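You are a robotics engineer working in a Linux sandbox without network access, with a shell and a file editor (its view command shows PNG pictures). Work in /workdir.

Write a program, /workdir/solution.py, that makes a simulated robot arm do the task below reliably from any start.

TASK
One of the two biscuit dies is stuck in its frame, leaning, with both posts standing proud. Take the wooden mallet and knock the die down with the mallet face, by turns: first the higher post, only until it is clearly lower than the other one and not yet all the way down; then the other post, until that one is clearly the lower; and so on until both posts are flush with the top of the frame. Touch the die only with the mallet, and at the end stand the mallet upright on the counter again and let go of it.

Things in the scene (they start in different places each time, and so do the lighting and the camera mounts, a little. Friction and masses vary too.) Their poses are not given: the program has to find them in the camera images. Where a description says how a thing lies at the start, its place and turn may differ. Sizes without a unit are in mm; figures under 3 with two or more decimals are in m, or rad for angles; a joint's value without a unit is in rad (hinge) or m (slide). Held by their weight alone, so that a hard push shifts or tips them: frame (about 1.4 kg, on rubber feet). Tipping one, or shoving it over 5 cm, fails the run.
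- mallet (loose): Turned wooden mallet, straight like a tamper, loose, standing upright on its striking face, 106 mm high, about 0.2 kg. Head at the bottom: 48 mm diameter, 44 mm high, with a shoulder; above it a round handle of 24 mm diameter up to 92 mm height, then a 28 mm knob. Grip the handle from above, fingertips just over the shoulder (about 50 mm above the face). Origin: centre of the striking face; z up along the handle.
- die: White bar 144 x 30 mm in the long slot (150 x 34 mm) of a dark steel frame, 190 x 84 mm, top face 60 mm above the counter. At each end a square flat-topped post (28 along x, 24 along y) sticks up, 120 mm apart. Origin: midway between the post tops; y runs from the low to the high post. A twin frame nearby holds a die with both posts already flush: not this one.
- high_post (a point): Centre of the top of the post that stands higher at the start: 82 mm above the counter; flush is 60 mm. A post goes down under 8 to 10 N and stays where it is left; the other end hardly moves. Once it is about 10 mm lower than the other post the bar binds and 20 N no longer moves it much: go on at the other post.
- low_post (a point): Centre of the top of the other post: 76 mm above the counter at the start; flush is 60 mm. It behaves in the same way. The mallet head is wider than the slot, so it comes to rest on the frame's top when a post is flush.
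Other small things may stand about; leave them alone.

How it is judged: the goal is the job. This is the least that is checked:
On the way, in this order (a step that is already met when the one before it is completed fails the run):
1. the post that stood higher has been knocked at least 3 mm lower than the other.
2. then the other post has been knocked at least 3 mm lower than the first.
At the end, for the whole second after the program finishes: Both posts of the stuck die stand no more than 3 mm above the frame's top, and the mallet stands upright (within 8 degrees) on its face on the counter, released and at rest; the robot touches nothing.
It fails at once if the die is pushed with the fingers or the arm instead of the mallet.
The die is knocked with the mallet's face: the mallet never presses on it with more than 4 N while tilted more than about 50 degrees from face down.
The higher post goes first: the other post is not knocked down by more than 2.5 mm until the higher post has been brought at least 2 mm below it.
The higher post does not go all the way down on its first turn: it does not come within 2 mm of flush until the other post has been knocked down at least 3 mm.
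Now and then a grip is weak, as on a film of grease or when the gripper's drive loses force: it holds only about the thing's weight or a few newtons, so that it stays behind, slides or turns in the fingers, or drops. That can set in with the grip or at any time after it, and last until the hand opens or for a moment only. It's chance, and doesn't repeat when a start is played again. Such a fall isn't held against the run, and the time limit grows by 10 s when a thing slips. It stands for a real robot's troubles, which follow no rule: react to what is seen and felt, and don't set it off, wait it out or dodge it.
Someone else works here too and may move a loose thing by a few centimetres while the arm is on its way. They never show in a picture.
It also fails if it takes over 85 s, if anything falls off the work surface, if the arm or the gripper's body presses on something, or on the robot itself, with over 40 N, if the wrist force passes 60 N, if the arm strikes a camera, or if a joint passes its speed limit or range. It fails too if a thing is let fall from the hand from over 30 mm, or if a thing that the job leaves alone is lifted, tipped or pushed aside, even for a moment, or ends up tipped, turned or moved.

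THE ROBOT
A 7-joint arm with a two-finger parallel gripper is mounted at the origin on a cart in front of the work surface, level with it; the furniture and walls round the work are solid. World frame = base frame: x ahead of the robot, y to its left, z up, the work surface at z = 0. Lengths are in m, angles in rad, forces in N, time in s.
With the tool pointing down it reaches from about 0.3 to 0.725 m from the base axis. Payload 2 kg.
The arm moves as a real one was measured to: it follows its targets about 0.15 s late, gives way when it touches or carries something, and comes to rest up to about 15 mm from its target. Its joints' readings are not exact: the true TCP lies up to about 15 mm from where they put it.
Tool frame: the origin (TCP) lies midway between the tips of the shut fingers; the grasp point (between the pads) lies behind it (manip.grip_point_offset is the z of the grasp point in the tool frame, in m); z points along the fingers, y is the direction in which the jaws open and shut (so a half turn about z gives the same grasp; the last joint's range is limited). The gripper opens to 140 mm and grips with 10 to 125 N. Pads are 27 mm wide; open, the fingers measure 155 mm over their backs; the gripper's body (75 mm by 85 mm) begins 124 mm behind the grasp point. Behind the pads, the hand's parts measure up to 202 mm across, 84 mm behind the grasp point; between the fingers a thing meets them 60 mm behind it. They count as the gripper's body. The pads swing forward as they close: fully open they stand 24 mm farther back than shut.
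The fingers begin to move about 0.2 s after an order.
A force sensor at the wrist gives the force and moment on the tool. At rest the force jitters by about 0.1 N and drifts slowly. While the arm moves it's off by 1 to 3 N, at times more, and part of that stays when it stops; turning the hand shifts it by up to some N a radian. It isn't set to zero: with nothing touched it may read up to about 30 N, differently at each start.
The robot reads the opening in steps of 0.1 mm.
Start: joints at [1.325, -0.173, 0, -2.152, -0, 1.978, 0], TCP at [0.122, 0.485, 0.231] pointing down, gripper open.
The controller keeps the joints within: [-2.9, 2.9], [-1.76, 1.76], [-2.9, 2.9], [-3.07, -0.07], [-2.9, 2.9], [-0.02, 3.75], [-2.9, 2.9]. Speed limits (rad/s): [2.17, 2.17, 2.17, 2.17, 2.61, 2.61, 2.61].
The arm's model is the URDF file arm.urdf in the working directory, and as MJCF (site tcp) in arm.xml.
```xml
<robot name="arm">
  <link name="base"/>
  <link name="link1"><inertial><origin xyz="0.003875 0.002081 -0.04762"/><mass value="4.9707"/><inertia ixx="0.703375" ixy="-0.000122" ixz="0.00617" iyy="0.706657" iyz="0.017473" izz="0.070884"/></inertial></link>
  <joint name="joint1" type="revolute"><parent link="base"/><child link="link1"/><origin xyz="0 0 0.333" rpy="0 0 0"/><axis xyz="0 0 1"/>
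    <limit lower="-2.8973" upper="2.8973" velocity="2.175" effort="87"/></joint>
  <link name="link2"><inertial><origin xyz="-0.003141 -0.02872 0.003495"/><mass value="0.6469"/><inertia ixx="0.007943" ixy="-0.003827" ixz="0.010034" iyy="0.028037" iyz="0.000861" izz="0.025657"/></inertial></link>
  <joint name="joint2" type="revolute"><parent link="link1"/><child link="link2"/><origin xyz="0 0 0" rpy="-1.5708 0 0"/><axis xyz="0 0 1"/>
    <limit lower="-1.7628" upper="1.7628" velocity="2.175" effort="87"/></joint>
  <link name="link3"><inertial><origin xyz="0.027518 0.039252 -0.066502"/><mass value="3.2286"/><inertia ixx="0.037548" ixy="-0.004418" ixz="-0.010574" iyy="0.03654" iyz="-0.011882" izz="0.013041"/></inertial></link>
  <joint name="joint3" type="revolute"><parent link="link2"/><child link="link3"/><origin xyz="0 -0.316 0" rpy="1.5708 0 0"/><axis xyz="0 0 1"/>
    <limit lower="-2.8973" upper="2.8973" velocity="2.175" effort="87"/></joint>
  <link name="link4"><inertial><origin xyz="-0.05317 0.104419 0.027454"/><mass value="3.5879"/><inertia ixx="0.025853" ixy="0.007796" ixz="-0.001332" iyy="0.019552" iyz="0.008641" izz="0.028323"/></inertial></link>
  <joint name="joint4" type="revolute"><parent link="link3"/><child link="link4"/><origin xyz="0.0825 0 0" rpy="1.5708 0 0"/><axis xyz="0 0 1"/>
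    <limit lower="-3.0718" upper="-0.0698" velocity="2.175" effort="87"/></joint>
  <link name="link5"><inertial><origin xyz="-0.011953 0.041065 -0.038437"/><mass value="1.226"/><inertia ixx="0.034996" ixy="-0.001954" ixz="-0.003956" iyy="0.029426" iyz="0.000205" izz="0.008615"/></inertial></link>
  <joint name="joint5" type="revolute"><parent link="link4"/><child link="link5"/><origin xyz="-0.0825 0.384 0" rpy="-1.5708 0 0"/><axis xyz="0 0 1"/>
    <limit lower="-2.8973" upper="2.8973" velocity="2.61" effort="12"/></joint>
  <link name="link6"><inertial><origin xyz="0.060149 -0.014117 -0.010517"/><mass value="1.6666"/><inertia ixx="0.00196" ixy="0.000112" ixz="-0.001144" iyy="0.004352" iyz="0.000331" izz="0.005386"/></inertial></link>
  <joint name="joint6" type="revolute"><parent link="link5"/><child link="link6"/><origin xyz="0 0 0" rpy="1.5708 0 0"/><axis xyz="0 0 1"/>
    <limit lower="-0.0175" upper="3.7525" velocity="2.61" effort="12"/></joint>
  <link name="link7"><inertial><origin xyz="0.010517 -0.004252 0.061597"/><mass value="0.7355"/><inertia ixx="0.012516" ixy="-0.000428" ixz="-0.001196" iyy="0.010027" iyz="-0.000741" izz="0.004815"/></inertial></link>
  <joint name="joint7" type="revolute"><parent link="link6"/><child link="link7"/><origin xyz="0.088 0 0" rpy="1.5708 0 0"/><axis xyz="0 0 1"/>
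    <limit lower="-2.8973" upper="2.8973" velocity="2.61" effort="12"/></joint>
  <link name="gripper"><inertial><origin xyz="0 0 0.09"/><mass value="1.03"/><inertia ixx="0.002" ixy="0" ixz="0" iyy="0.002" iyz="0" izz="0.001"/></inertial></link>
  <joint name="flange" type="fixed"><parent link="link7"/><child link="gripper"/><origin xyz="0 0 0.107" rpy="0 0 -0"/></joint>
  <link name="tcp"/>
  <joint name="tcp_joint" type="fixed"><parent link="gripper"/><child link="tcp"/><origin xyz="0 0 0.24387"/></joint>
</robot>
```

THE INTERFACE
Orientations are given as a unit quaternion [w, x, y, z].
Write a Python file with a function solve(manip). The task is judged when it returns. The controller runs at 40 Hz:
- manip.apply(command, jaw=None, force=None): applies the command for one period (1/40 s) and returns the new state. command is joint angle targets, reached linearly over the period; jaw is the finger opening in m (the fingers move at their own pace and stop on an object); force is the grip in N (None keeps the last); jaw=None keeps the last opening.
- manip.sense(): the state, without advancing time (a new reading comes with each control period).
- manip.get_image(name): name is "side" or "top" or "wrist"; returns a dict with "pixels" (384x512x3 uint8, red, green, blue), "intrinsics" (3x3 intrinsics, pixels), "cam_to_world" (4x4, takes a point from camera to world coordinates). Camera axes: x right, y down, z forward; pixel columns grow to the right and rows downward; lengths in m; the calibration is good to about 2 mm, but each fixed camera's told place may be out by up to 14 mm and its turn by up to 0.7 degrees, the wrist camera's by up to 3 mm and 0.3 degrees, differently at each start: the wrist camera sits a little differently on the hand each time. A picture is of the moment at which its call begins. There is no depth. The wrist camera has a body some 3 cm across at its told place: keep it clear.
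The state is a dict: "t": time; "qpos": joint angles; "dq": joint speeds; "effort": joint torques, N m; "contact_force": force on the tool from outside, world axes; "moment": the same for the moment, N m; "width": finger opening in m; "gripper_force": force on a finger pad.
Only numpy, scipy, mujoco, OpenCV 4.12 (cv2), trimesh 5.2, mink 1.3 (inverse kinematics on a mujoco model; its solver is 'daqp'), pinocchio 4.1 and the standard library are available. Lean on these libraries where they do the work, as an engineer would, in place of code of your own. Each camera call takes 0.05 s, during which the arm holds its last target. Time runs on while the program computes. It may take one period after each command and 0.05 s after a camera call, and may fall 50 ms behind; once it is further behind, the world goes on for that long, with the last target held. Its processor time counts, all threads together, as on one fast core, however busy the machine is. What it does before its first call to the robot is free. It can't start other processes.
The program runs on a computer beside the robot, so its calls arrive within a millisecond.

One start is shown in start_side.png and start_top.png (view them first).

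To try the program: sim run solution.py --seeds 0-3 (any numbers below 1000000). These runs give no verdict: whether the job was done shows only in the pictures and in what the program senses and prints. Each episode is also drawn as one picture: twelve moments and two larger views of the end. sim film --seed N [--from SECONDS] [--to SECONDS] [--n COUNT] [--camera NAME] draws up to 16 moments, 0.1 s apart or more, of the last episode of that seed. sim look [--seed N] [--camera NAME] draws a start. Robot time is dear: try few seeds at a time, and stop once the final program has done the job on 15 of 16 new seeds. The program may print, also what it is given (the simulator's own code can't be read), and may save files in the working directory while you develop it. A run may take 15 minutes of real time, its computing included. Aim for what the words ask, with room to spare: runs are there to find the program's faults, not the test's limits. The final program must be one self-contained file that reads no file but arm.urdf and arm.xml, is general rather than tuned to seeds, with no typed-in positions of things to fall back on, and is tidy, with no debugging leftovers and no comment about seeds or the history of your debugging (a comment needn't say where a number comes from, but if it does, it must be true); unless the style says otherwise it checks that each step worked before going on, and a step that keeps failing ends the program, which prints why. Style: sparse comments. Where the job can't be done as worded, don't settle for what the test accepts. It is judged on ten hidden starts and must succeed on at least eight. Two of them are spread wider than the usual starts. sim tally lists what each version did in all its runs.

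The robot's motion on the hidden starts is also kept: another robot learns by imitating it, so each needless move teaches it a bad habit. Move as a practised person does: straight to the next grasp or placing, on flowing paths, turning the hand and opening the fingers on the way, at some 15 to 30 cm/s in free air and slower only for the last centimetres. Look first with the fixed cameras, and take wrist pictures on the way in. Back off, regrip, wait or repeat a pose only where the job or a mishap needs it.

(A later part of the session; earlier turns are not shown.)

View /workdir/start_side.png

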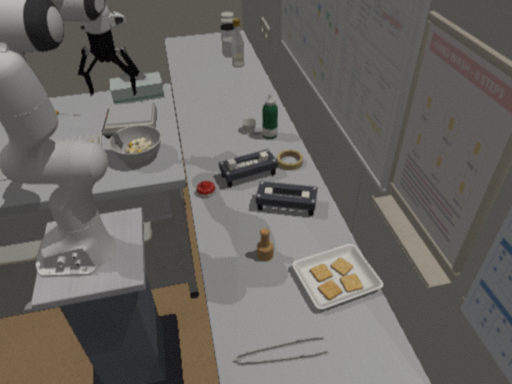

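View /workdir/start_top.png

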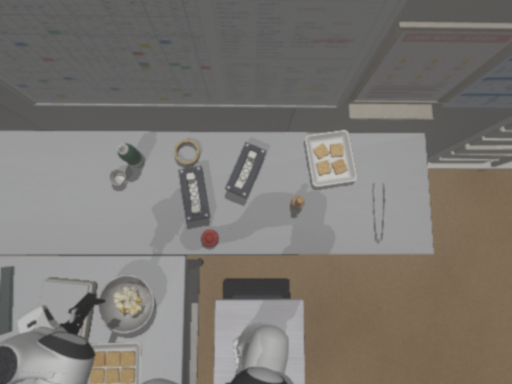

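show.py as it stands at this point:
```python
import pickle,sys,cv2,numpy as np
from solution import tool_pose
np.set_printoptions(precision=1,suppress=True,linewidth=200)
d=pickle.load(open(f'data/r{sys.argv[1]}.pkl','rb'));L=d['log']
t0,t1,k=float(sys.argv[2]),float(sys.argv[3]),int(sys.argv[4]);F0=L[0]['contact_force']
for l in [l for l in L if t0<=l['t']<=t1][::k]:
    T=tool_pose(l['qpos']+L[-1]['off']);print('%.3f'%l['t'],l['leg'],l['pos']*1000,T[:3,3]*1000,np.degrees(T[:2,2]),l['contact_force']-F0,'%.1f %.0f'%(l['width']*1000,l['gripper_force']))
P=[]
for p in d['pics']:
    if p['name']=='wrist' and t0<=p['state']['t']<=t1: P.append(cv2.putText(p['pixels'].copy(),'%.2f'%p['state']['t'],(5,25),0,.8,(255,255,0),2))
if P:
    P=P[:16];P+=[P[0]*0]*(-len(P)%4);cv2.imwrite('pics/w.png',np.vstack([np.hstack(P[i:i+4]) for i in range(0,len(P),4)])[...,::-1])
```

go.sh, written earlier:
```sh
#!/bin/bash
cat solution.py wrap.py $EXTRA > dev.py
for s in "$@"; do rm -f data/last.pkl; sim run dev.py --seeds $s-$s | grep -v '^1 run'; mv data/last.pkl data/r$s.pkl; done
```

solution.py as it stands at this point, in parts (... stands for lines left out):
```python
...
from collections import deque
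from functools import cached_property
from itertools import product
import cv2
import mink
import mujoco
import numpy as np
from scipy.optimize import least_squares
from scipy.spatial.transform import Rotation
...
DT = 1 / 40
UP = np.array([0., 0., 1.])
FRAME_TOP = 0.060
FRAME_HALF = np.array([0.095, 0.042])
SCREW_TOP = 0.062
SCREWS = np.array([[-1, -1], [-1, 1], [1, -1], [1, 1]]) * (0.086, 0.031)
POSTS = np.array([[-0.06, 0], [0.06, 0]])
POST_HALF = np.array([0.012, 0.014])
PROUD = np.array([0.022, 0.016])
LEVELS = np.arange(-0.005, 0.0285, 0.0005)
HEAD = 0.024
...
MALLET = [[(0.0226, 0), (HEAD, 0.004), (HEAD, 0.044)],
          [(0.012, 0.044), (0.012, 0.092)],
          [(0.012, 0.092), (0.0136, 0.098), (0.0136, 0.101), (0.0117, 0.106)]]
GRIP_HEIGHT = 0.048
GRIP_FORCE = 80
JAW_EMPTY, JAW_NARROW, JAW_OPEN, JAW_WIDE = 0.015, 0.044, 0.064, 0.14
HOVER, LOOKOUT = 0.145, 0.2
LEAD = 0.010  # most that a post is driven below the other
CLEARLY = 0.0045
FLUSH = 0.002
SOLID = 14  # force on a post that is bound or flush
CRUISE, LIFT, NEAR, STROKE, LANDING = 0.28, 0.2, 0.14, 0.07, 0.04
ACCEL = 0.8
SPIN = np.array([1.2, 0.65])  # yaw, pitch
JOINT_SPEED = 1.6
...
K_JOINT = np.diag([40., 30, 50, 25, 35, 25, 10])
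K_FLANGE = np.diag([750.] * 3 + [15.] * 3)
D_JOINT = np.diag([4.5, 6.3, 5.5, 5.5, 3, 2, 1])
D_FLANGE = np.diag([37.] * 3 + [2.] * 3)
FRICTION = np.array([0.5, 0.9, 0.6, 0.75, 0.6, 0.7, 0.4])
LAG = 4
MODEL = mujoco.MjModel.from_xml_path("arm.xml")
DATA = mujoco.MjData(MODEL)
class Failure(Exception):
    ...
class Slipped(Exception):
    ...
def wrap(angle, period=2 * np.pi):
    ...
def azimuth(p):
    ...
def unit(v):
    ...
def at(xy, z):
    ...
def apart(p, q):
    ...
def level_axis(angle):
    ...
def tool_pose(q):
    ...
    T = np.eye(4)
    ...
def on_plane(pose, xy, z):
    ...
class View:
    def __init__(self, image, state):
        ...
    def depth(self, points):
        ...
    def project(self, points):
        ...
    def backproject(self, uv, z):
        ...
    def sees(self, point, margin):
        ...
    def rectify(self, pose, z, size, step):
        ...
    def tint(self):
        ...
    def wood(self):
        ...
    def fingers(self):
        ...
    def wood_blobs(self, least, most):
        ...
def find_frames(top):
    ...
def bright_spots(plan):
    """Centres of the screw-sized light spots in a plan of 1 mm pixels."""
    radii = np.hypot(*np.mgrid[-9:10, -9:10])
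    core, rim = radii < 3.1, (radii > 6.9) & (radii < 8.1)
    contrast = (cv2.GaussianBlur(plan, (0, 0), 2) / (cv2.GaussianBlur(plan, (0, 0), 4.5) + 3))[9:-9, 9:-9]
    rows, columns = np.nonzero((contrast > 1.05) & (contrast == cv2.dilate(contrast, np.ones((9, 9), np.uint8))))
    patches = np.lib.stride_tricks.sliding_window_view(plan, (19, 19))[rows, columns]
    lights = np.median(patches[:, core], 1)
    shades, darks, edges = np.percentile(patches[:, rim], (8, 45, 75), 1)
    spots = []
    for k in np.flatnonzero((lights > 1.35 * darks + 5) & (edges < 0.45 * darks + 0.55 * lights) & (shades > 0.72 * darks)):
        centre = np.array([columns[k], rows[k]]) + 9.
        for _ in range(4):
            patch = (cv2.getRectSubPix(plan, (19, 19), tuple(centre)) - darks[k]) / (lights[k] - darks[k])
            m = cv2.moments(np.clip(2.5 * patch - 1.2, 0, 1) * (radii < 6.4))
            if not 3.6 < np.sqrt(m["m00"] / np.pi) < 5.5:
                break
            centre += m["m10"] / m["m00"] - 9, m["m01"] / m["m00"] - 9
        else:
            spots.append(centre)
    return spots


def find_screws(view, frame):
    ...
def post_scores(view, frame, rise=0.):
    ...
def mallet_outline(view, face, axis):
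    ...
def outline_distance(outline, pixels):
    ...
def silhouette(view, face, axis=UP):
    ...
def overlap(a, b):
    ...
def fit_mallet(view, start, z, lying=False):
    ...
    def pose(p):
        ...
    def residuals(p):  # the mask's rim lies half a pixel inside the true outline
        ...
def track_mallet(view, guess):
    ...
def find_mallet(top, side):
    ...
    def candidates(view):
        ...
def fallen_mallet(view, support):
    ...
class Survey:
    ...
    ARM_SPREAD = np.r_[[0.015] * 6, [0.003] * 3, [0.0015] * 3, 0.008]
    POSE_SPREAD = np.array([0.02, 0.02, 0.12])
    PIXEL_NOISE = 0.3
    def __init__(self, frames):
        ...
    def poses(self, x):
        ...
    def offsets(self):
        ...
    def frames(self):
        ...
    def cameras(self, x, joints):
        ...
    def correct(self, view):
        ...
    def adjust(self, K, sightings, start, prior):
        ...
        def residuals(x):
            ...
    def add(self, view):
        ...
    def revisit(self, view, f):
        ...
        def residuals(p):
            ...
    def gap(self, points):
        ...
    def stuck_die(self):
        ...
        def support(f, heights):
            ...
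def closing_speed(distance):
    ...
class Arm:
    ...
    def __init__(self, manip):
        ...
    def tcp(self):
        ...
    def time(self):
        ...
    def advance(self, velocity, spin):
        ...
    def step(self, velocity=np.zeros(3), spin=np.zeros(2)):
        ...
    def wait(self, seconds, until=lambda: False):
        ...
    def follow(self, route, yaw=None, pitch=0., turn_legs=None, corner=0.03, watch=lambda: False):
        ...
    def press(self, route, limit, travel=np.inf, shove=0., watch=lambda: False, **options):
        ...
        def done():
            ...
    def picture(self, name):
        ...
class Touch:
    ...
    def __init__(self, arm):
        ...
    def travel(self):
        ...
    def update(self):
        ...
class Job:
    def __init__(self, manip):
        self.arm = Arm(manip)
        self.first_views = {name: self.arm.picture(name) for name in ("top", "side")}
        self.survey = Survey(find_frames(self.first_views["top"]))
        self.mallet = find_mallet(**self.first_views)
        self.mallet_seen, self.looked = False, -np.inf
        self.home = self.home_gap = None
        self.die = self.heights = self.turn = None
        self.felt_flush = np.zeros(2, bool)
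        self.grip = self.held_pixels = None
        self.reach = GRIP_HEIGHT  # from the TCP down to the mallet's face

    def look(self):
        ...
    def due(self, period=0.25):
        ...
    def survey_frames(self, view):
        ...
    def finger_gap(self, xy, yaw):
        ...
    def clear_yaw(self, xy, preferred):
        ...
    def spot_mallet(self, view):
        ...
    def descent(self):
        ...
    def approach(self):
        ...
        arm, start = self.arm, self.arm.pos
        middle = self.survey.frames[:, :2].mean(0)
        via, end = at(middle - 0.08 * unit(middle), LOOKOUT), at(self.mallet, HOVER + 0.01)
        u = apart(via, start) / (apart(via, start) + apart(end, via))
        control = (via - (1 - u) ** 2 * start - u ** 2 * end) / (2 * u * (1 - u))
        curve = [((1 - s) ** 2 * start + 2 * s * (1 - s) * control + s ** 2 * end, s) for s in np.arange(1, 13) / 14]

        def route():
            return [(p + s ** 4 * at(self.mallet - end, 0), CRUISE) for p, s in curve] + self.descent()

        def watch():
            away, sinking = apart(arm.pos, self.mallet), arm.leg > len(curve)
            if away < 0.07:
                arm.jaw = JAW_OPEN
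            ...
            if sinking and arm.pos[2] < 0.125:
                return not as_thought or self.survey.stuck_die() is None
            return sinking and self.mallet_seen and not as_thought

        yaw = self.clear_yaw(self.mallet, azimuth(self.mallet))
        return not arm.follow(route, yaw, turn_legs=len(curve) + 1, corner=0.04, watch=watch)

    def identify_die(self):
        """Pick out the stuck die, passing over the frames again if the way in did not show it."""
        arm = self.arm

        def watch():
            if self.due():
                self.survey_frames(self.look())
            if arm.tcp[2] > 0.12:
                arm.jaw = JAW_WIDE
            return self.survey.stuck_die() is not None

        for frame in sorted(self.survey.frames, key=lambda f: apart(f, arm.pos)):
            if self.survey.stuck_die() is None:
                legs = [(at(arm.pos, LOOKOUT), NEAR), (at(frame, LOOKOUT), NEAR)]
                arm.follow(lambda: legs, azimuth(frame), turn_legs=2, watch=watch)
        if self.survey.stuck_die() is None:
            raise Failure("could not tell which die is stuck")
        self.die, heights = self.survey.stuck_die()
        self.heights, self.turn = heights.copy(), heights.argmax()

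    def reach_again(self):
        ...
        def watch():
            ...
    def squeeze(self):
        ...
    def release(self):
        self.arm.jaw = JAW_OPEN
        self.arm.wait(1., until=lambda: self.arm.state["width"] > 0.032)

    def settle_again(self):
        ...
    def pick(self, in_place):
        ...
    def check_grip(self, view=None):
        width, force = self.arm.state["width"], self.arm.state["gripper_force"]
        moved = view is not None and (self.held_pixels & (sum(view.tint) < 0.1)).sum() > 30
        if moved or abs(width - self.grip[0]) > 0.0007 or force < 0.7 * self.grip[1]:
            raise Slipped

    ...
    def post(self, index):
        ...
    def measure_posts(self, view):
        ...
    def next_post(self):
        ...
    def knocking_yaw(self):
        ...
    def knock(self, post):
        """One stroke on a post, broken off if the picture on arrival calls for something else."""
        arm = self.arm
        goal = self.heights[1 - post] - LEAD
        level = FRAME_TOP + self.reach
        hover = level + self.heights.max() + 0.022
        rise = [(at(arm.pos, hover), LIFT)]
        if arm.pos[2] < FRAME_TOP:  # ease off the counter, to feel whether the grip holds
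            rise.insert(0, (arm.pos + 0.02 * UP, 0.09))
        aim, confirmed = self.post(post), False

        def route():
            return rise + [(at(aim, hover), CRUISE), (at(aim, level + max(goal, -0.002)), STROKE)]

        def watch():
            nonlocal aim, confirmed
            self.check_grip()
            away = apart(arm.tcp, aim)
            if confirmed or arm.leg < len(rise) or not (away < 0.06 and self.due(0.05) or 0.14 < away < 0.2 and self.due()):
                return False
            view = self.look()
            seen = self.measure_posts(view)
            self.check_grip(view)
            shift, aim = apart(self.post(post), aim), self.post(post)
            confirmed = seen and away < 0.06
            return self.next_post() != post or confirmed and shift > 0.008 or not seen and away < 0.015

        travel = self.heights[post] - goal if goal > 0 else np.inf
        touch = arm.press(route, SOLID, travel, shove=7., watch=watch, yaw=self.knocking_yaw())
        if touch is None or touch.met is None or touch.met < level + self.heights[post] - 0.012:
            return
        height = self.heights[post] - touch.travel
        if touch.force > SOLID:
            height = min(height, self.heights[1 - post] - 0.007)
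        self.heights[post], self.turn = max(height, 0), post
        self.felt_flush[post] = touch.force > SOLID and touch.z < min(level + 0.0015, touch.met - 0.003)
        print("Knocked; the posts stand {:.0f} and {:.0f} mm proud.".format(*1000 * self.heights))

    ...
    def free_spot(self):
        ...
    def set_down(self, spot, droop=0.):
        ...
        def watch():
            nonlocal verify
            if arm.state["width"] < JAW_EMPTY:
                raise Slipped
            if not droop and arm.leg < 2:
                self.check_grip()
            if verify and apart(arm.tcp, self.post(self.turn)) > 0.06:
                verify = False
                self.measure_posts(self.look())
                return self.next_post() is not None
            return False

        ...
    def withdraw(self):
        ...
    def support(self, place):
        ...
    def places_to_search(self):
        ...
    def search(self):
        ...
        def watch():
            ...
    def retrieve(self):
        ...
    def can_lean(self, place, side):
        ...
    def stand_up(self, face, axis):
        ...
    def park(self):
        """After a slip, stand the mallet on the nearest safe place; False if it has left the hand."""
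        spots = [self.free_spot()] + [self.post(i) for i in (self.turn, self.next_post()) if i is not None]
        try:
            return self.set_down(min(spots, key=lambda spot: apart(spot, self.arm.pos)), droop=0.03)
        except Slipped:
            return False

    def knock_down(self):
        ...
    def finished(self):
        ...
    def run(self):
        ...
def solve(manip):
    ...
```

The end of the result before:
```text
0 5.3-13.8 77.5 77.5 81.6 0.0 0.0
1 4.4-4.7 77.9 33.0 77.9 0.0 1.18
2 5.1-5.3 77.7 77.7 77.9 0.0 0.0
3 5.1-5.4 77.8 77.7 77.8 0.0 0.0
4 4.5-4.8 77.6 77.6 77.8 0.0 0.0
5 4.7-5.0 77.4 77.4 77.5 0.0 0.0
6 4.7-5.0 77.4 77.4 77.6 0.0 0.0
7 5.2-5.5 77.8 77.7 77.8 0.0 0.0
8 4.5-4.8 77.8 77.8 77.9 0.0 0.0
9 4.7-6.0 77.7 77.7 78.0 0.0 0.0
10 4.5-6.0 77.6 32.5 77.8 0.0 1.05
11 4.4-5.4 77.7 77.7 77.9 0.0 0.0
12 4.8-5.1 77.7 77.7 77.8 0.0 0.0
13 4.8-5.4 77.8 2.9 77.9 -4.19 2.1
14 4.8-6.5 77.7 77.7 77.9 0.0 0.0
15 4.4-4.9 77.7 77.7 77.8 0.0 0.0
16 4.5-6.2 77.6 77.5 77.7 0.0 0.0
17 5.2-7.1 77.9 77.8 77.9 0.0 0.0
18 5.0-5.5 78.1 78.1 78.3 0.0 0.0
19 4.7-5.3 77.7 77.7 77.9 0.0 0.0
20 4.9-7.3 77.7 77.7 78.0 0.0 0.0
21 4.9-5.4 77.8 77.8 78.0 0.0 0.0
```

```bash
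cd /workdir && python - <<'E'
import pickle,numpy as np
for s in range(22):
    L=pickle.load(open(f'data/r{s}.pkl','rb'))['log']
    f=np.array([l['gripper_force'] for l in L]);w=np.array([l['width'] for l in L])*1000;j=np.array([not l['jaw'] for l in L]);t=np.array([l['t'] for l in L])
    i=np.flatnonzero((f>60)&j)[1];k=i+np.argmin(j[i:])
    print(s,'%.1f-%.1f'%(t[i],t[k]),f[i].round(1),f[i:k].min().round(1),f[i:k].max().round(1),(w[i:k].min()-w[i]).round(2),(w[i:k].max()-w[i]).round(2))
E
```

```text
0 5.3-13.8 77.5 77.5 81.6 0.0 0.0
1 4.3-14.1 77.9 33.0 80.4 0.0 1.18
2 5.0-12.0 77.7 77.6 80.3 -0.13 0.0
3 5.0-14.5 77.8 77.7 80.7 0.0 0.0
4 4.5-15.5 77.6 77.6 79.9 0.0 0.0
Traceback (most recent call last):
  File "<stdin>", line 6, in <module>
ValueError: zero-size array to reduction operation minimum which has no identity
```

```bash
cd /workdir && python - <<'E'
import pickle,numpy as np
for s in range(5,22):
    L=pickle.load(open(f'data/r{s}.pkl','rb'))['log']
    f=np.array([l['gripper_force'] for l in L]);w=np.array([l['width'] for l in L])*1000;j=np.array([not l['jaw'] for l in L]+[False]);t=np.array([l['t'] for l in L]+[99])
    i=np.flatnonzero((f>60)&j[:-1])[1];k=i+np.argmin(j[i:])
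    print(s,'%.1f-%.1f'%(t[i],t[k]),f[i].round(1),f[i:k].min().round(1),f[i:k].max().round(1),(w[i:k].min()-w[i]).round(2),(w[i:k].max()-w[i]).round(2))
E
```

```text
5 4.7-99.0 77.4 77.4 80.7 0.0 0.0
6 4.6-12.1 77.5 77.4 80.5 -0.13 0.0
7 5.2-15.6 77.7 77.7 81.5 0.0 0.0
8 4.4-11.0 77.8 77.8 80.2 -0.13 0.0
9 4.7-13.2 77.8 77.7 79.5 0.0 0.0
10 4.5-6.0 77.6 32.5 77.8 0.0 1.05
11 4.4-10.6 77.7 77.7 80.7 0.0 0.0
12 4.7-13.3 77.7 77.7 79.8 0.0 0.0
13 4.8-5.4 77.8 2.9 77.9 -4.19 2.1
14 4.8-13.3 77.6 77.6 81.4 0.0 0.0
15 4.4-15.1 77.7 77.7 79.7 0.0 0.0
16 4.5-13.0 77.5 77.5 80.8 0.0 0.0
17 5.2-14.3 77.9 77.8 79.3 0.0 0.0
18 5.0-5.5 78.2 78.1 78.3 -0.13 0.0
19 4.7-5.3 77.8 77.7 77.9 0.0 0.0
20 4.9-10.6 77.7 77.7 79.9 0.0 0.0
21 4.9-9.4 77.8 13.9 78.6 0.0 1.83
```

```bash
cd /workdir && python - <<'E'
exec(open('ed.py').read())
rep("force < 0.7 * self.grip[1]","force < 0.85 * self.grip[1]")
between("""            away = apart(arm.tcp, aim)
""","        travel = self.heights[post]","""            away = apart(arm.tcp, aim)
            arriving = away < 0.06
            if confirmed or arm.leg < len(rise) or not (arriving and self.due(0.05) or away > 0.14 and self.due(0.4)):
                return False
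            view = self.look()
            seen = away < 0.2 and self.measure_posts(view)
            self.check_grip(view)
            self.unseen = 0 if seen else self.unseen + arriving
            shift, aim = apart(self.post(post), aim), self.post(post)
            confirmed = arriving and (seen or self.unseen > 5)  # a frame that won't show is checked by touch alone
            return self.next_post() != post or (shift > 0.008 if confirmed else away < 0.015)

""")
rep("        self.felt_flush = np.zeros(2, bool)\n","        self.felt_flush, self.unseen = np.zeros(2, bool), 0\n")
rep("""                verify = False
                self.measure_posts(self.look())
""","""                verify, view = False, self.look()
                self.measure_posts(view)
                self.check_grip(view)
""")
rep("""    for k in np.flatnonzero((lights > 1.35 * darks + 5) & (edges < 0.45 * darks + 0.55 * lights) & (shades > 0.72 * darks)):
""","""    ringed = (lights > 1.35 * darks + 5) & (edges < 0.45 * darks + 0.55 * lights) & (shades > 0.72 * darks)
    for k in np.flatnonzero(ringed):
""")
save()
E
awk 'length>120' solution.py; ./go.sh 22 23
```

```text
seed 22: ran (18.86 s, 0.13 s of it while the program computed)
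  peaks (forces smoothed over 0.04 s; joint_speed as a share of its limit): {'wrist_N': 12.4, 'joint_speed': 0.3}
  printed:
    survey [ 0.001   0.0012 -0.0074  0.0227 -0.0012 -0.0217] 0.0006 [114.6076 106.6362  47.5989  46.5481] (1, array([0.016, 0.022])) True
    grip 4.9083 (0.023842000000000002, 77.49528801126871) [0.0007 0.0004 0.0489]
    posts 8.06 [   nan 0.0214] [0.016 0.022]
    knock 8.76 [0.0225 0.0103] 8.3 [ 0.     -0.0032]
    Knocked; the posts stand 16 and 5 mm proud.
    posts 9.38 [0.0163    nan] [0.016  0.0054]
    knock 10.13 [0.0167 0.0011] 21.5 [-0.0012 -0.0012]
    Knocked; the posts stand 0 and 5 mm proud.
    posts 10.76 [-0. nan] [0.     0.0054]
    knock 11.48 [ 0.0086 -0.    ] 14.3 [ 0.0002 -0.0037]
    Knocked; the posts stand 0 and 0 mm proud.
    SLIP 11.4833 0.024497 54.90518173195824 False
    down 11.4833 0.059996451015475266 7.100620307932658
    grip 12.4583 (0.023842000000000002, 77.4259212328252) [ 0.0002 -0.0005  0.0499]
    posts 13.03 [   nan 0.0001] [0. 0.]
    down 16.3833 -0.0010857096857796178 4.1551723768571875
    The die is flush and the mallet stands on the counter.
seed 22 drawn, picture: /workdir/pics/film_49_22.png
seed 23: ran (16.59 s, 0.14 s of it while the program computed)
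  peaks (forces smoothed over 0.04 s; joint_speed as a share of its limit): {'wrist_N': 11.9, 'joint_speed': 0.3}; upsets: ['frame was moved 27 mm at 1.6 s']
  printed:
    survey [ 0.002  -0.0121 -0.0166  0.0189  0.0082 -0.0223] 0.001 [52.4163 66.5372 89.7102 84.5977] (0, array([0.022, 0.016])) True
    grip 4.4417 (0.023711000000000003, 77.66379962093197) [0.0004 0.0006 0.0489]
    SLIP 4.6667 0.024759000000000003 31.966054139557514 False
    down 5.9917 -0.004170301587635039 4.422106939531369
    grip 6.9917 (0.023842000000000002, 77.67499728875919) [-0.0009 -0.0013  0.0453]
    posts 8.04 [0.0223 0.0161] [0.022 0.016]
    posts 8.52 [0.0225 0.0161] [0.022 0.016]
    knock 9.19 [0.0219 0.0096] 7.4 [-0.0012 -0.0034]
    Knocked; the posts stand 6 and 16 mm proud.
    posts 9.82 [0.0057    nan] [0.0059 0.016 ]
    knock 10.62 [ 0.0154 -0.0004] 14.3 [ 0.0003 -0.0028]
    Knocked; the posts stand 6 and 0 mm proud.
    posts 11.24 [0.0071    nan] [0.0059 0.    ]
    knock 11.99 [ 0.0071 -0.0002] 14.3 [-0.0019  0.0015]
    Knocked; the posts stand 0 and 0 mm proud.
    posts 12.62 [0.0021 0.0011] [0. 0.]
    down 14.0917 -8.300343912923114e-05 16.50704526020406
    The die is flush and the mallet stands on the counter.
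seed 23 drawn, picture: /workdir/pics/film_50_23.png
```

```bash
cd /workdir && python show.py 23 4.4 7.4 3; python show.py 22 11 13 3
```

```text
4.467 0 [ 483.8 -114.    51.3] [ 484.3 -113.4   48.9] [0.1 0.1] [-1.1 -0.1  2.1] 23.7 78
4.542 0 [ 483.8 -114.    57.8] [ 484.2 -113.4   48.9] [0.1 0.1] [-0.9 -0.3  1.7] 23.7 78
4.617 0 [ 483.8 -114.    64.6] [ 484.6 -113.5   49.7] [0.1 0.1] [-0.8 -0.4 -2.9] 23.7 78
4.692 0 [ 483.8 -114.    71.8] [ 484.6 -113.6   52.8] [0.2 0.1] [-0.9  0.2 -2.2] 25.5 14
4.767 0 [ 483.8 -114.    75.6] [ 485.1 -113.9   59.4] [0.3 0. ] [-0.4 -0.9 -0.4] 25.9 8
4.842 0 [ 483.8 -114.    74.8] [ 485.8 -114.    67.5] [0.3 0. ] [-0.9  0.5 -0.7] 25.9 7
4.917 0 [ 483.8 -114.    71.8] [ 486.  -114.    73.8] [0.3 0. ] [-1.2 -0.7  1.3] 25.9 7
4.992 0 [ 483.8 -114.    68.8] [ 485.7 -114.    75.9] [0.3 0. ] [-0.8  0.2  0.8] 25.9 6
5.067 0 [ 483.8 -114.    65.8] [ 485.3 -113.9   75.1] [0.3 0. ] [-0.6 -0.5  1.8] 25.9 7
5.142 0 [ 483.8 -114.    62.8] [ 484.3 -113.7   72.8] [0.  0.1] [-0.3 -0.5  1.6] 25.9 7
5.217 0 [ 483.8 -114.    59.8] [ 483.2 -113.5   69.5] [-0.1  0.1] [-0.3 -0.5  0.3] 25.9 7
5.292 0 [ 483.8 -114.    56.8] [ 482.5 -113.4   65.6] [-0.2  0.1] [-0.9 -0.5  1. ] 25.9 8
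5.367 0 [ 483.8 -114.    53.8] [ 482.1 -113.4   61.7] [-0.2  0.1] [-0.8 -0.1  0.3] 25.9 8
5.442 0 [ 483.8 -114.    50.8] [ 482.  -113.4   57.9] [-0.2  0.1] [-0.5 -1.   0.5] 25.9 8
5.517 0 [ 483.8 -114.    48.7] [ 482.3 -113.5   54.4] [-0.2  0.1] [-0.7  0.3  0.6] 25.9 9
5.592 0 [ 483.8 -114.    48.3] [ 482.6 -113.5   51.3] [-0.2  0.1] [-0.7  0.3  0.3] 25.9 9
5.667 0 [ 483.8 -114.    48.3] [ 482.9 -113.6   49.1] [-0.1  0.1] [-0.5  0.4  0.5] 25.9 9
5.742 0 [ 483.8 -114.    48.3] [ 483.  -113.6   47.8] [-0.2  0.1] [-0.5  0.6  1. ] 25.9 9
5.817 0 [ 483.8 -114.    48.3] [ 482.7 -113.5   47.2] [-0.2  0.1] [-0.2  0.4  0.7] 25.9 8
5.892 0 [ 483.8 -114.    48.3] [ 482.3 -113.4   46.3] [-0.2  0.1] [-0.7 -0.1  0.8] 26.1 8
5.967 0 [ 483.8 -114.    48.3] [ 481.7 -113.4   45.1] [-0.3  0.1] [-0.9 -0.3  1.7] 26.1 8
6.042 0 [ 483.8 -114.    48.3] [ 481.7 -113.6   44.6] [-0.3  0.1] [-1.1 -0.3  4.4] 26.2 7
6.117 0 [ 483.8 -114.    48.3] [ 482.3 -113.8   44.8] [-0.2  0. ] [-0.7 -0.4  2.6] 26.2 6
6.192 0 [ 483.8 -114.    48.3] [ 482.8 -113.9   44.9] [-0.2  0. ] [-1.  -0.4  0.8] 26.2 6
6.267 0 [ 483.8 -114.    48.3] [ 482.9 -113.9   44.9] [-0.1  0. ] [-0.7 -0.4  0.3] 42.3 0
6.342 0 [ 483.8 -114.    48.3] [ 482.9 -113.9   44.9] [-0.1  0. ] [-0.7 -0.5  0.1] 61.0 0
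6.467 0 [ 484.2 -113.    48.1] [ 483.  -113.9   45. ] [-0.1  0. ] [-0.6 -0.5  0.3] 64.1 0
6.542 0 [ 484.3 -112.8   48. ] [ 483.  -113.9   45. ] [-0.1  0. ] [-0.7 -0.6  0. ] 64.1 0
6.617 0 [ 484.3 -112.8   48. ] [ 483.  -113.9   44.9] [-0.1  0. ] [-0.6 -0.6  0.3] 64.1 0
6.692 0 [ 484.3 -112.8   48. ] [ 483.  -113.9   44.9] [-0.1  0. ] [-0.5 -0.9  0.1] 64.1 0
6.767 0 [ 484.3 -112.8   48. ] [ 483.  -113.9   44.9] [-0.1  0. ] [-0.4 -0.8  0.2] 64.1 0
6.842 0 [ 484.3 -112.8   48. ] [ 483.  -113.9   45. ] [-0.1  0. ] [-0.5 -0.7 -0. ] 47.9 0
6.917 0 [ 484.3 -112.8   48. ] [ 483.  -113.8   44.9] [-0.1  0. ] [-0.7 -0.7 -0.2] 29.2 0
7.042 0 [ 484.3 -112.8   53. ] [ 483.5 -113.7   45.3] [-0.1  0. ] [-0.4 -0.5 -1.1] 23.8 78
7.117 0 [ 484.3 -112.8   59.8] [ 483.5 -113.8   45.4] [-0.1 -0. ] [-0.8 -0.7 -2.8] 23.8 78
7.192 0 [ 484.3 -112.8   66.5] [ 484.  -113.9   47.5] [ 0.1 -0.1] [-0.8  0.2 -3.1] 23.8 78
7.267 1 [ 484.3 -112.8   76.3] [ 484.2 -113.9   53.2] [ 0.1 -0.1] [-0.4 -0.  -2.7] 23.8 78
7.342 1 [ 484.3 -112.8   90.3] [ 484.9 -113.9   61.8] [ 0.1 -0.1] [-0.6 -1.1 -2.8] 23.8 78
11.008 2 [431.6 433.6 119.3] [434.1 430.9 130.5] [-0.2 -0.2] [-0.7  0.5 -1.6] 23.8 78
11.083 2 [431.5 433.7 114.1] [432.2 431.3 125.9] [-0.2 -0.1] [-0.5  1.  -1.4] 23.8 78
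11.158 2 [431.4 433.7 109.3] [431.9 431.1 120.9] [-0.1 -0.1] [ 0.2  0.3 -1.2] 23.8 78
11.233 2 [431.4 433.7 107.6] [432.2 431.2 116.2] [-0.1 -0.1] [-0.2 -1.4  3.3] 23.8 78
11.308 2 [431.4 433.7 107.4] [433.3 431.8 114.7] [0.1 0.1] [ 1.  -0.1  7. ] 24.4 55
11.383 2 [431.4 433.7 107.4] [432.4 431.2 112.5] [ 0.  -0.1] [ 0.7 -0.9  5.6] 24.4 53
11.458 2 [431.4 433.7 107.4] [431.3 430.1 109.3] [-0.1 -0.2] [ 0.5 -2.8  8.8] 24.5 54
11.533 0 [431.4 433.7 107.4] [431.8 430.  108.9] [-0.1 -0.2] [-0.4 -2.  11.4] 24.6 53
11.608 0 [431.4 433.7 107.4] [432.  430.5 109.4] [ 0.  -0.1] [-0.  -0.3  2.3] 24.5 49
11.683 0 [431.4 433.7 107.4] [432.2 431.4 109.6] [ 0.1 -0. ] [ 0.4 -0.7  0.5] 24.5 48
11.758 0 [431.4 433.7 107.4] [432.1 432.1 109.7] [0.1 0. ] [ 0.3 -0.1 -0.1] 40.6 0
11.833 0 [431.4 433.7 107.4] [431.7 432.6 109.7] [0.2 0. ] [ 0.3 -0.3  0.1] 59.5 0
11.958 0 [432.  433.  107.8] [431.7 432.8 109.7] [0.2 0. ] [-0.1 -0.3 -0.1] 64.1 0
12.033 0 [432.  433.  107.8] [431.7 432.8 109.7] [0.2 0. ] [-0.4  0.1  0.3] 64.1 0
12.108 0 [432.  433.  107.8] [431.9 432.5 109.7] [0.2 0. ] [-0.2 -0.2  0. ] 64.1 0
12.183 0 [432.  433.  107.8] [432.2 432.3 109.7] [0.2 0. ] [ 0.1  0.3 -0.2] 64.1 0
12.258 0 [432.  433.  107.8] [432.2 432.2 109.7] [0.2 0. ] [-0.1  0.3 -0.5] 60.0 0
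12.333 0 [432.  433.  107.8] [432.2 432.2 109.7] [0.2 0. ] [-0.3 -0.  -0.1] 41.7 0
12.408 0 [432.  433.  107.8] [432.2 432.2 109.7] [0.2 0. ] [-0.8 -0.8  5.2] 24.4 71
12.533 1 [432.3 425.5 115.3] [432.4 432.2 109.9] [0.2 0. ] [-0.4 -0.2  1.5] 23.8 78
12.608 1 [432.7 415.  124.3] [432.9 431.6 110.6] [0.2 0.1] [-0.3  1.  -3.1] 23.8 78
12.683 1 [433.3 400.  130.6] [434.1 427.8 113.9] [0.3 0.1] [-0.9  2.  -3.7] 23.8 78
12.758 1 [434.1 380.5 132.9] [435.5 418.3 120.6] [0.4 0.1] [-0.5  2.2 -2.1] 23.8 78
12.833 1 [434.9 359.5 133.6] [437.1 403.5 127.9] [0.4 0.1] [-0.4  1.4 -0.9] 23.8 78
12.908 1 [435.8 338.6 133.8] [437.9 383.5 132.4] [ 0.3 -0. ] [-0.4  1.2 -1.1] 23.8 78
12.983 1 [436.4 324.6 133.8] [437.8 360.8 134.1] [ 0.1 -0.2] [ 0.2  0.3 -0.9] 23.8 78
```

```bash
cd /workdir && python - <<'E'
exec(open('ed.py').read())
rep("""        self.arm.wait(1., until=lambda: self.arm.state["width"] > 0.032)
""","""        self.arm.wait(1., until=lambda: self.arm.state["width"] > 0.032)
        self.arm.floor = None
""")
rep("""        spots = [self.free_spot()] +""","""        self.felt_flush[:] = False
        spots = [self.free_spot()] +""")
save()
E
grep -c '#D' solution.py; sim run solution.py --seeds 100-103
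```

```text
0
seed 100: ran (15.17 s, 0.14 s of it while the program computed)
  peaks (forces smoothed over 0.04 s; joint_speed as a share of its limit): {'wrist_N': 10.92, 'joint_speed': 0.47}
  printed:
    Knocked; the posts stand 6 and 16 mm proud.
    Knocked; the posts stand 6 and 0 mm proud.
    Knocked; the posts stand 0 and 0 mm proud.
    The die is flush and the mallet stands on the counter.
seed 101: ran (17.22 s, 0.14 s of it while the program computed)
  peaks (forces smoothed over 0.04 s; joint_speed as a share of its limit): {'wrist_N': 13.18, 'joint_speed': 0.43}
  printed:
    Knocked; the posts stand 16 and 5 mm proud.
    Knocked; the posts stand 0 and 5 mm proud.
    Knocked; the posts stand 0 and 0 mm proud.
    The die is flush and the mallet stands on the counter.
seed 102: ran (14.54 s, 0.14 s of it while the program computed)
  peaks (forces smoothed over 0.04 s; joint_speed as a share of its limit): {'wrist_N': 12.78, 'joint_speed': 0.46}; upsets: ['frame was moved 26 mm at 2.0 s']
  printed:
    Knocked; the posts stand 16 and 5 mm proud.
    Knocked; the posts stand 0 and 5 mm proud.
    Knocked; the posts stand 0 and 0 mm proud.
    The die is flush and the mallet stands on the counter.
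seed 103: ran (16.72 s, 0.14 s of it while the program computed)
  peaks (forces smoothed over 0.04 s; joint_speed as a share of its limit): {'wrist_N': 11.9, 'joint_speed': 0.54}; upsets: ['frame was moved 18 mm at 1.8 s']
  printed:
    Knocked; the posts stand 6 and 16 mm proud.
    Knocked; the posts stand 6 and 0 mm proud.
    Knocked; the posts stand 0 and 0 mm proud.
    The die is flush and the mallet stands on the counter.
seed 100 drawn, picture: /workdir/pics/film_54_100.png
seed 101 drawn, picture: /workdir/pics/film_54_101.png
seed 102 drawn, picture: /workdir/pics/film_54_102.png
seed 103 drawn, picture: /workdir/pics/film_54_103.png
4 run
```

View /workdir/pics/film_54_100.png

```bash
cd /workdir && sim film --seed 102 --from 5.5 --to 11.5 --n 16 --camera wrist
```

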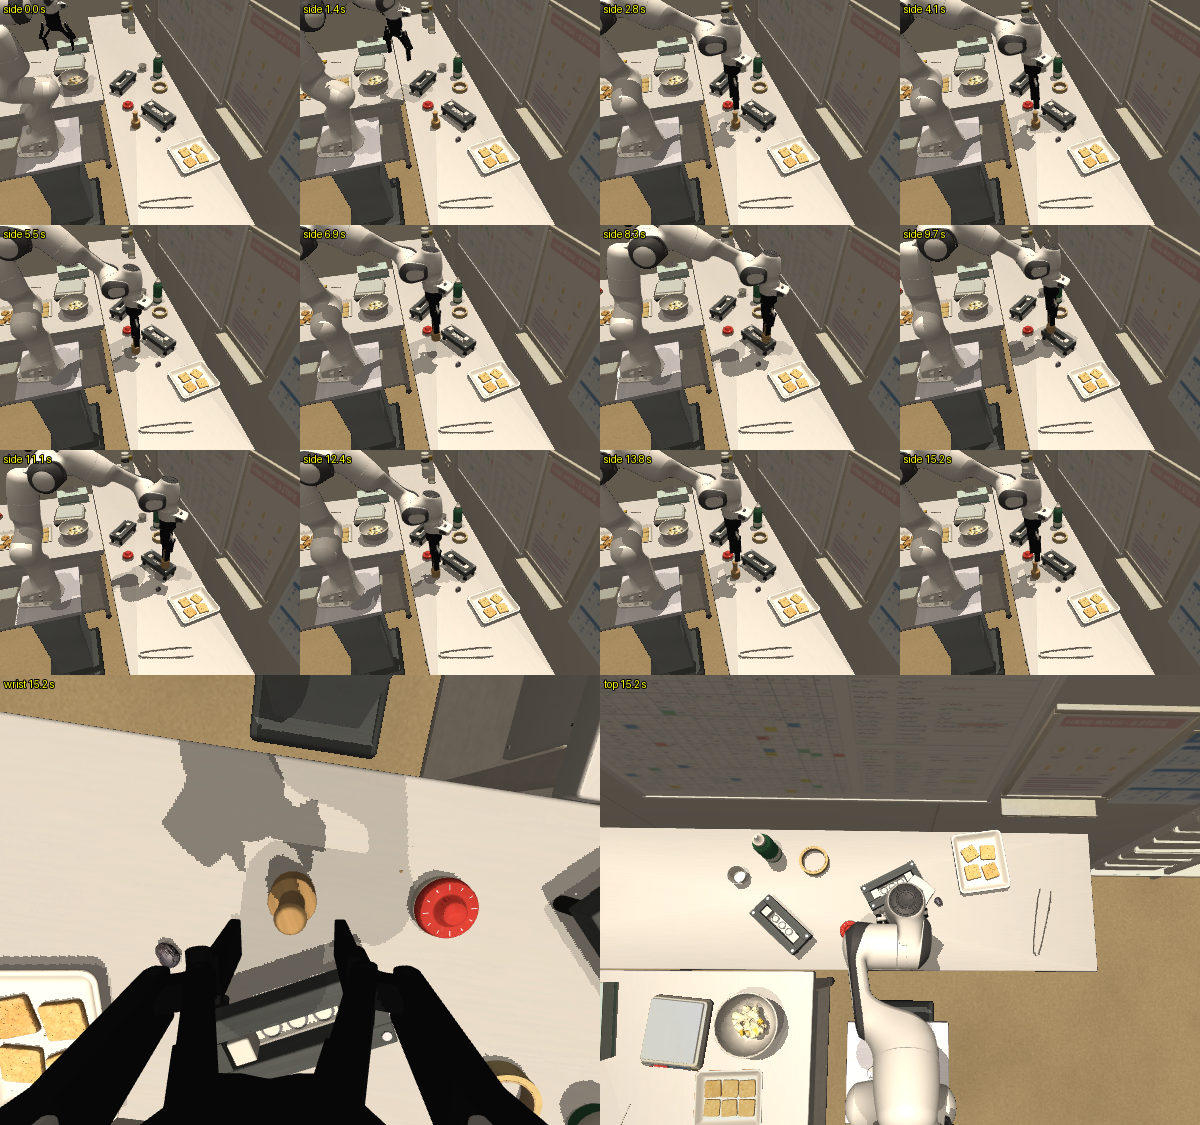

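```text
picture: /workdir/pics/part_2_102.png
```

View /workdir/pics/part_2_102.png

```bash
cd /workdir && sim film --seed 100 --from 1.2 --to 6.6 --n 16 --camera wrist
```

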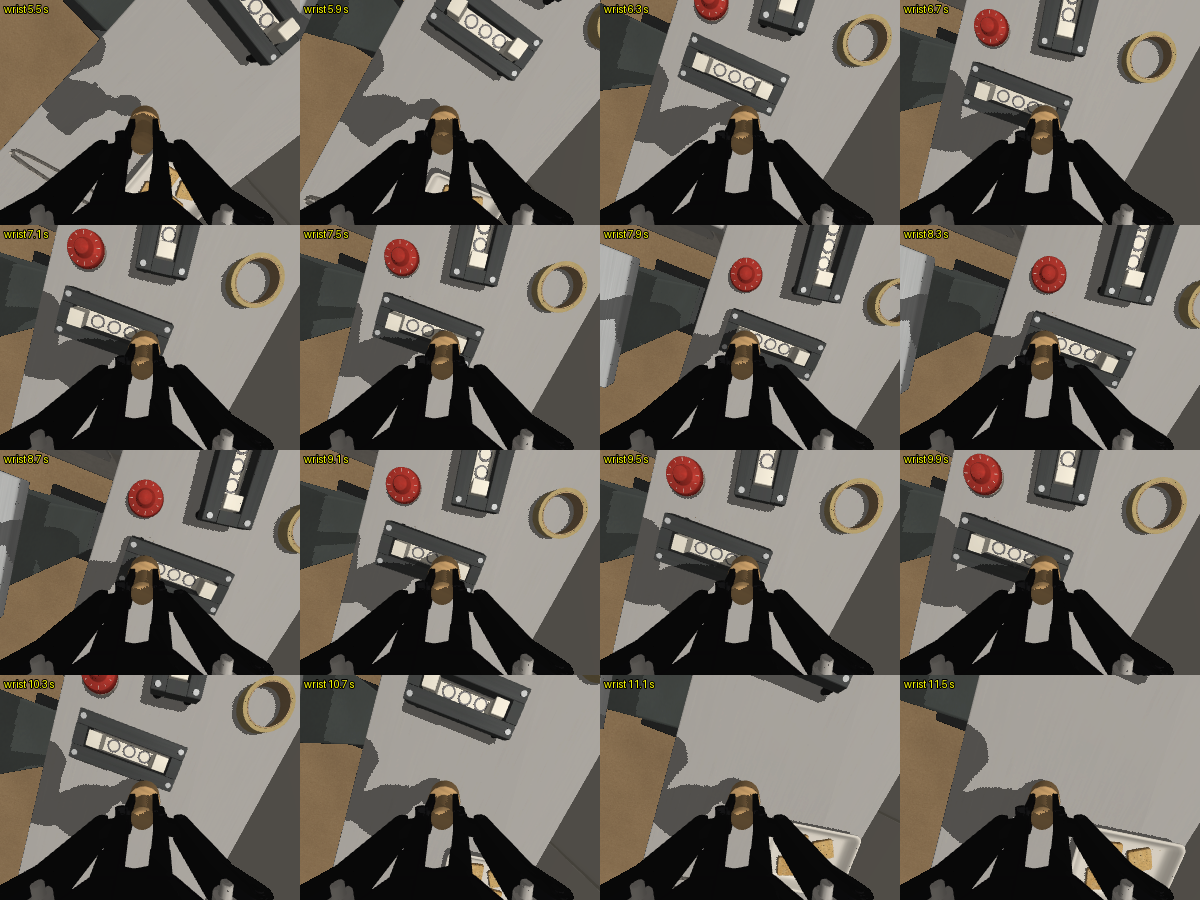

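```text
picture: /workdir/pics/part_3_100.png
```

View /workdir/pics/part_3_100.png

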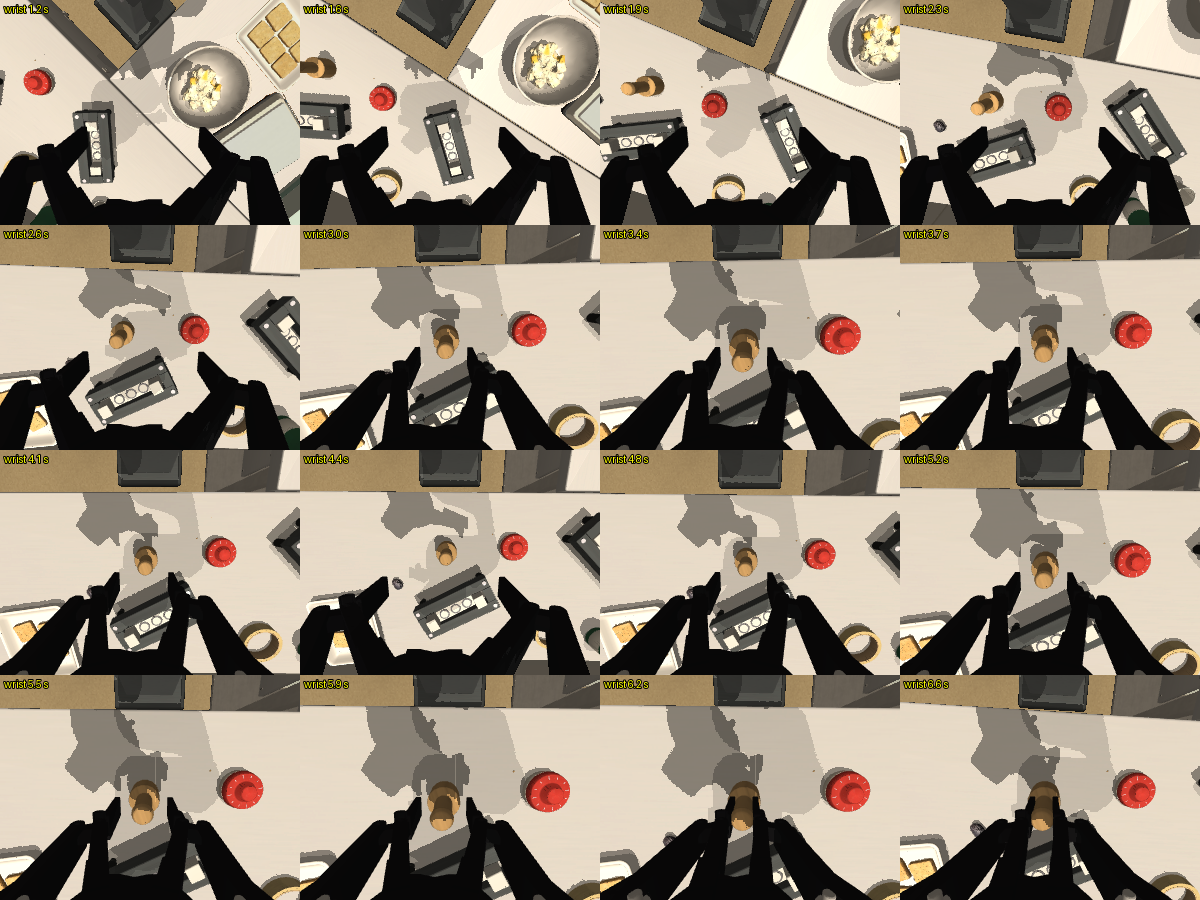

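```bash
cd /workdir && python - <<'E'
exec(open('ed.py').read())
between("""        def route():
            return [(p + s ** 4""","    def identify_die(self):",'''        def unsure():
            return apart(arm.pos, self.mallet) < 0.15 and self.survey.stuck_die() is None

        def route():  # it doesn't lead down, nor do the fingers narrow the view, until the stuck die is known
            speed, descent = (0.16, self.descent()[:1]) if unsure() and not sinking() else (CRUISE, self.descent())
            return [(p + s ** 4 * at(self.mallet - end, 0), speed) for p, s in curve] + descent

        def sinking():
            return arm.leg > len(curve)

        def watch():
            away = apart(arm.pos, self.mallet)
            if away < 0.07 and not unsure():
                arm.jaw = JAW_OPEN
            nothing_near = away > 0.25 and self.survey.gap(arm.pos) > 0.2
            if arm.pos[2] < 0.065 or nothing_near or not self.due(0.12 if unsure() else 0.25):
                return False
            view = self.look()
            if arm.pos[2] > 0.115:
                self.survey_frames(view)
            as_thought = away < 0.25 and self.spot_mallet(view)
            return sinking() and not as_thought and (self.mallet_seen or arm.pos[2] < 0.125)

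        yaw = self.clear_yaw(self.mallet, azimuth(self.mallet))
        return not arm.follow(route, yaw, turn_legs=len(curve) + 1, corner=0.04, watch=watch) and not unsure()

''')
save()
E
./go.sh 100 10; python show.py 100 1.5 5 3
```

```text
seed 100: ran (13.37 s, 0.12 s of it while the program computed)
  peaks (forces smoothed over 0.04 s; joint_speed as a share of its limit): {'wrist_N': 12.91, 'joint_speed': 0.48}
  printed:
    survey [-0.0009 -0.0092 -0.0137  0.0194  0.0053 -0.0206] 0.0125 [64.9006 62.1877 35.3212 46.8343] (1, array([0.022, 0.016])) True
    grip 4.175 (0.023842000000000002, 77.69944508560002) [ 0.0005 -0.0001  0.0488]
    posts 4.78 None [0.022 0.016]
    posts 5.47 [   nan 0.0152] [0.022 0.016]
    knock 6.12 [0.0232 0.0125] 8.5 [-0.0034  0.0003]
    Knocked; the posts stand 6 and 16 mm proud.
    posts 6.75 [0.0065    nan] [0.0058 0.016 ]
    knock 7.5 [0.0172 0.0006] 23.0 [-0.0018 -0.0027]
    Knocked; the posts stand 6 and 0 mm proud.
    posts 8.12 [0.0062    nan] [0.0058 0.    ]
    knock 9.03 [0.0086 0.0011] 14.2 [-0.0016  0.0012]
    Knocked; the posts stand 0 and 0 mm proud.
    posts 9.65 [   nan 0.0036] [0. 0.]
    down 10.9 1.7875871294675827e-05 13.911758672079184
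    The die is flush and the mallet stands on the counter.
seed 100 drawn, picture: /workdir/pics/film_55_100.png
seed 10: ran (17.92 s, 0.12 s of it while the program computed)
  peaks (forces smoothed over 0.04 s; joint_speed as a share of its limit): {'wrist_N': 11.54, 'joint_speed': 0.53}
  printed:
    survey [-0.0009 -0.0034 -0.0092  0.0238 -0.001  -0.0194] 0.0022 [116.7963  88.1174   0.       0.    ] None False
    grip 6.45 (0.023842000000000002, 77.46070408844389) [ 0.0004 -0.0001  0.049 ]
    SLIP 6.675 0.024235000000000003 54.97327952827618 False
    down 7.675 8.761874199220143e-05 4.312931596305951
    grip 8.625 (0.023842000000000002, 77.60702893091548) [ 0.0011 -0.0002  0.0489]
    posts 9.7 None [0.022 0.016]
    posts 10.1 [   nan 0.0161] [0.022 0.016]
    knock 10.75 [0.0243 0.0137] 9.6 [-0.0035  0.0008]
    Knocked; the posts stand 5 and 16 mm proud.
    posts 11.38 [0.0052    nan] [0.0052 0.016 ]
    knock 12.12 [0.0174 0.001 ] 22.0 [-0.0018 -0.0012]
    Knocked; the posts stand 5 and 0 mm proud.
    posts 12.75 [0.0062    nan] [0.0052 0.    ]
    knock 13.4 [0.0095 0.0019] 20.0 [-0.0028  0.0005]
    Knocked; the posts stand 0 and 0 mm proud.
    posts 14.03 [   nan 0.0005] [0. 0.]
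    down 15.45 5.9591887898335916e-05 8.274576347467153
    The die is flush and the mallet stands on the counter.
seed 10 drawn, picture: /workdir/pics/film_56_10.png
1.500 6 [376.4 278.5 225.2] [350.  313.4 228.3] [-0.6  0.6] [ 2.2 -1.8  0.5] 140.0 0
1.575 7 [387.2 260.7 222.4] [362.2 297.6 226.7] [-0.5  0.6] [-0.7 -0.1  1.5] 140.0 0
1.650 7 [397.3 242.5 219.4] [373.7 281.1 224.4] [-0.5  0.6] [-0.   0.8 -0.1] 140.0 0
1.725 8 [403.5 230.2 217.2] [384.6 263.6 221.6] [-0.5  0.6] [-1.4  0.1  0.1] 140.0 0
1.850 9 [419.2 191.9 209.8] [401.6 232.3 216.4] [-0.4  0.6] [ 0.5 -1.3 -1.6] 140.0 0
1.925 9 [425.2 172.2 205.6] [409.8 214.1 213.1] [-0.3  0.6] [ 0.7 -0.4  0.6] 140.0 0
2.000 10 [430.8 152.5 201.2] [416.9 195.3 209. ] [-0.3  0.5] [-0.2  0.9  1. ] 140.0 0
2.075 10 [433.4 139.1 198.1] [423.3 175.9 204.6] [-0.2  0.4] [ 0.4 -0.3  1.5] 140.0 0
2.200 11 [443.  106.9 190.6] [431.8 141.7 196.7] [-0.2  0.4] [ 1.1 -2.2 -0.9] 140.0 0
2.275 11 [444.2  99.1 188.1] [436.  124.1 192.9] [-0.1  0.4] [ 0.2 -1.4 -0.1] 140.0 0
2.400 12 [447.1  74.9 179.4] [442.5 101.7 188.1] [0.1 0.3] [-0.4 -0.9  1. ] 140.0 0
2.475 12 [447.6  63.9 174.4] [444.7  91.  184.6] [0.1 0.2] [-0.6  0.3  0.4] 140.0 0
2.600 12 [447.7  27.9 160.8] [446.4  68.8 174.9] [-0.   0.2] [-0.7 -1.4 -0.5] 140.0 0
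2.675 12 [447.8  13.9 155.1] [447.   52.1 167.9] [-0.1  0.1] [ 0.2  1.9 -0.1] 140.0 0
2.750 13 [447.9   3.  146.8] [447.4  33.1 160.8] [-0.1  0. ] [-0.6 -1.  -0.1] 136.0 0
2.825 13 [448.   -2.6 139.8] [447.5  16.5 154.2] [-0.1  0. ] [1.1 0.1 0.5] 117.6 0
2.950 13 [448.1  -9.8 118.8] [447.4  -2.8 140.6] [-0.1  0. ] [-1.3 -1.5 -0.4] 86.5 0
3.025 13 [448.1 -10.3 108.3] [447.4  -8.7 131. ] [-0.1  0. ] [-0.6 -1.9  1. ] 67.7 0
3.100 13 [448.1 -10.4  97.8] [447.6  -9.8 120.2] [-0.  -0.1] [-0.2 -1.   0.1] 64.1 0
3.175 13 [448.1 -10.4  90.8] [447.5  -8.8 109.1] [-0.  -0.1] [-0.   0.2  0.5] 64.1 0
3.300 14 [447.9 -10.1  72.9] [447.5  -8.5  91. ] [-0.  -0.1] [ 0.1  1.2 -1. ] 64.1 0
3.375 14 [447.9 -10.1  66.2] [447.5  -9.1  81.4] [-0.1 -0.1] [ 0.4  1.2 -0.1] 64.1 0
3.450 14 [447.9 -10.1  59.4] [447.7  -9.5  73.4] [-0.  -0.1] [-0.   0.  -0.4] 64.1 0
3.525 14 [447.9 -10.1  52.8] [447.8  -9.7  66.8] [-0.  -0.1] [0.1 0.6 0.6] 64.1 0
3.600 14 [447.9 -10.1  49.4] [447.9  -9.7  60.6] [-0.  -0.1] [-0.8  0.1  1.4] 64.1 0
3.675 14 [447.9 -10.1  48.4] [447.9  -9.7  54.7] [-0.  -0.1] [-0.8 -0.4  0.2] 64.1 0
3.750 14 [447.9 -10.1  48.4] [447.8  -9.7  50.4] [-0.  -0.1] [-0.4  0.6 -0.7] 64.1 0
3.825 14 [447.9 -10.1  48.4] [447.8  -9.7  48.7] [-0.  -0.1] [-0.3  0.4 -0.1] 64.1 0
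3.900 14 [447.9 -10.1  48.4] [447.9  -9.9  48.6] [-0.  -0.1] [-0.7  0.6  0.5] 64.1 0
3.975 14 [447.9 -10.1  48.4] [447.9 -10.   48.6] [-0.  -0.1] [-0.5  0.4  0.1] 60.0 0
4.050 14 [447.9 -10.1  48.4] [447.9 -10.1  48.6] [-0.  -0.1] [-0.2  0.8  0.2] 41.7 0
4.125 14 [447.9 -10.1  48.4] [448.  -10.2  48.6] [-0.  -0.1] [-3.1  1.2 11. ] 24.2 70
4.250 0 [447.9 -10.1  55.7] [448.5 -10.2  48.8] [ 0.1 -0.1] [-1.   0.5  1.6] 23.8 78
4.325 0 [447.9 -10.1  62.4] [448.7 -10.2  49.2] [ 0.1 -0.1] [-0.3  0.5 -2.7] 23.8 78
4.400 1 [447.9 -10.1  69.7] [448.7 -10.2  51.5] [ 0.2 -0.1] [-0.4  0.  -2.8] 23.8 78
4.475 1 [447.9 -10.1  80.9] [448.4 -10.2  56.9] [ 0.1 -0.1] [ 0.2  0.7 -3.1] 23.8 78
4.550 1 [447.9 -10.1  95.7] [448.6 -10.3  65.1] [ 0.2 -0.1] [-0.2 -0.  -3.6] 23.8 78
4.625 1 [447.9 -10.1 110.7] [448.9 -10.3  76.3] [ 0.2 -0.1] [-0.5 -0.3 -4.1] 23.8 78
4.700 1 [447.9 -10.1 125.2] [449.1 -10.4  90.7] [ 0.2 -0.1] [-0.4  0.2 -3.6] 23.8 78
4.825 2 [455.3 -11.6 143. ] [448.9 -10.4 117.5] [ 0.2 -0.1] [-0.2  0.4 -1.2] 23.8 78
4.900 2 [465.6 -13.6 149.4] [449.2 -10.5 131.8] [ 0.2 -0.1] [-1.7  0.4 -0.2] 23.8 78
4.975 2 [480.3 -16.4 151.9] [453.5 -11.  142.1] [ 0.3 -0.1] [-3.   1.  -0.7] 23.8 78
```

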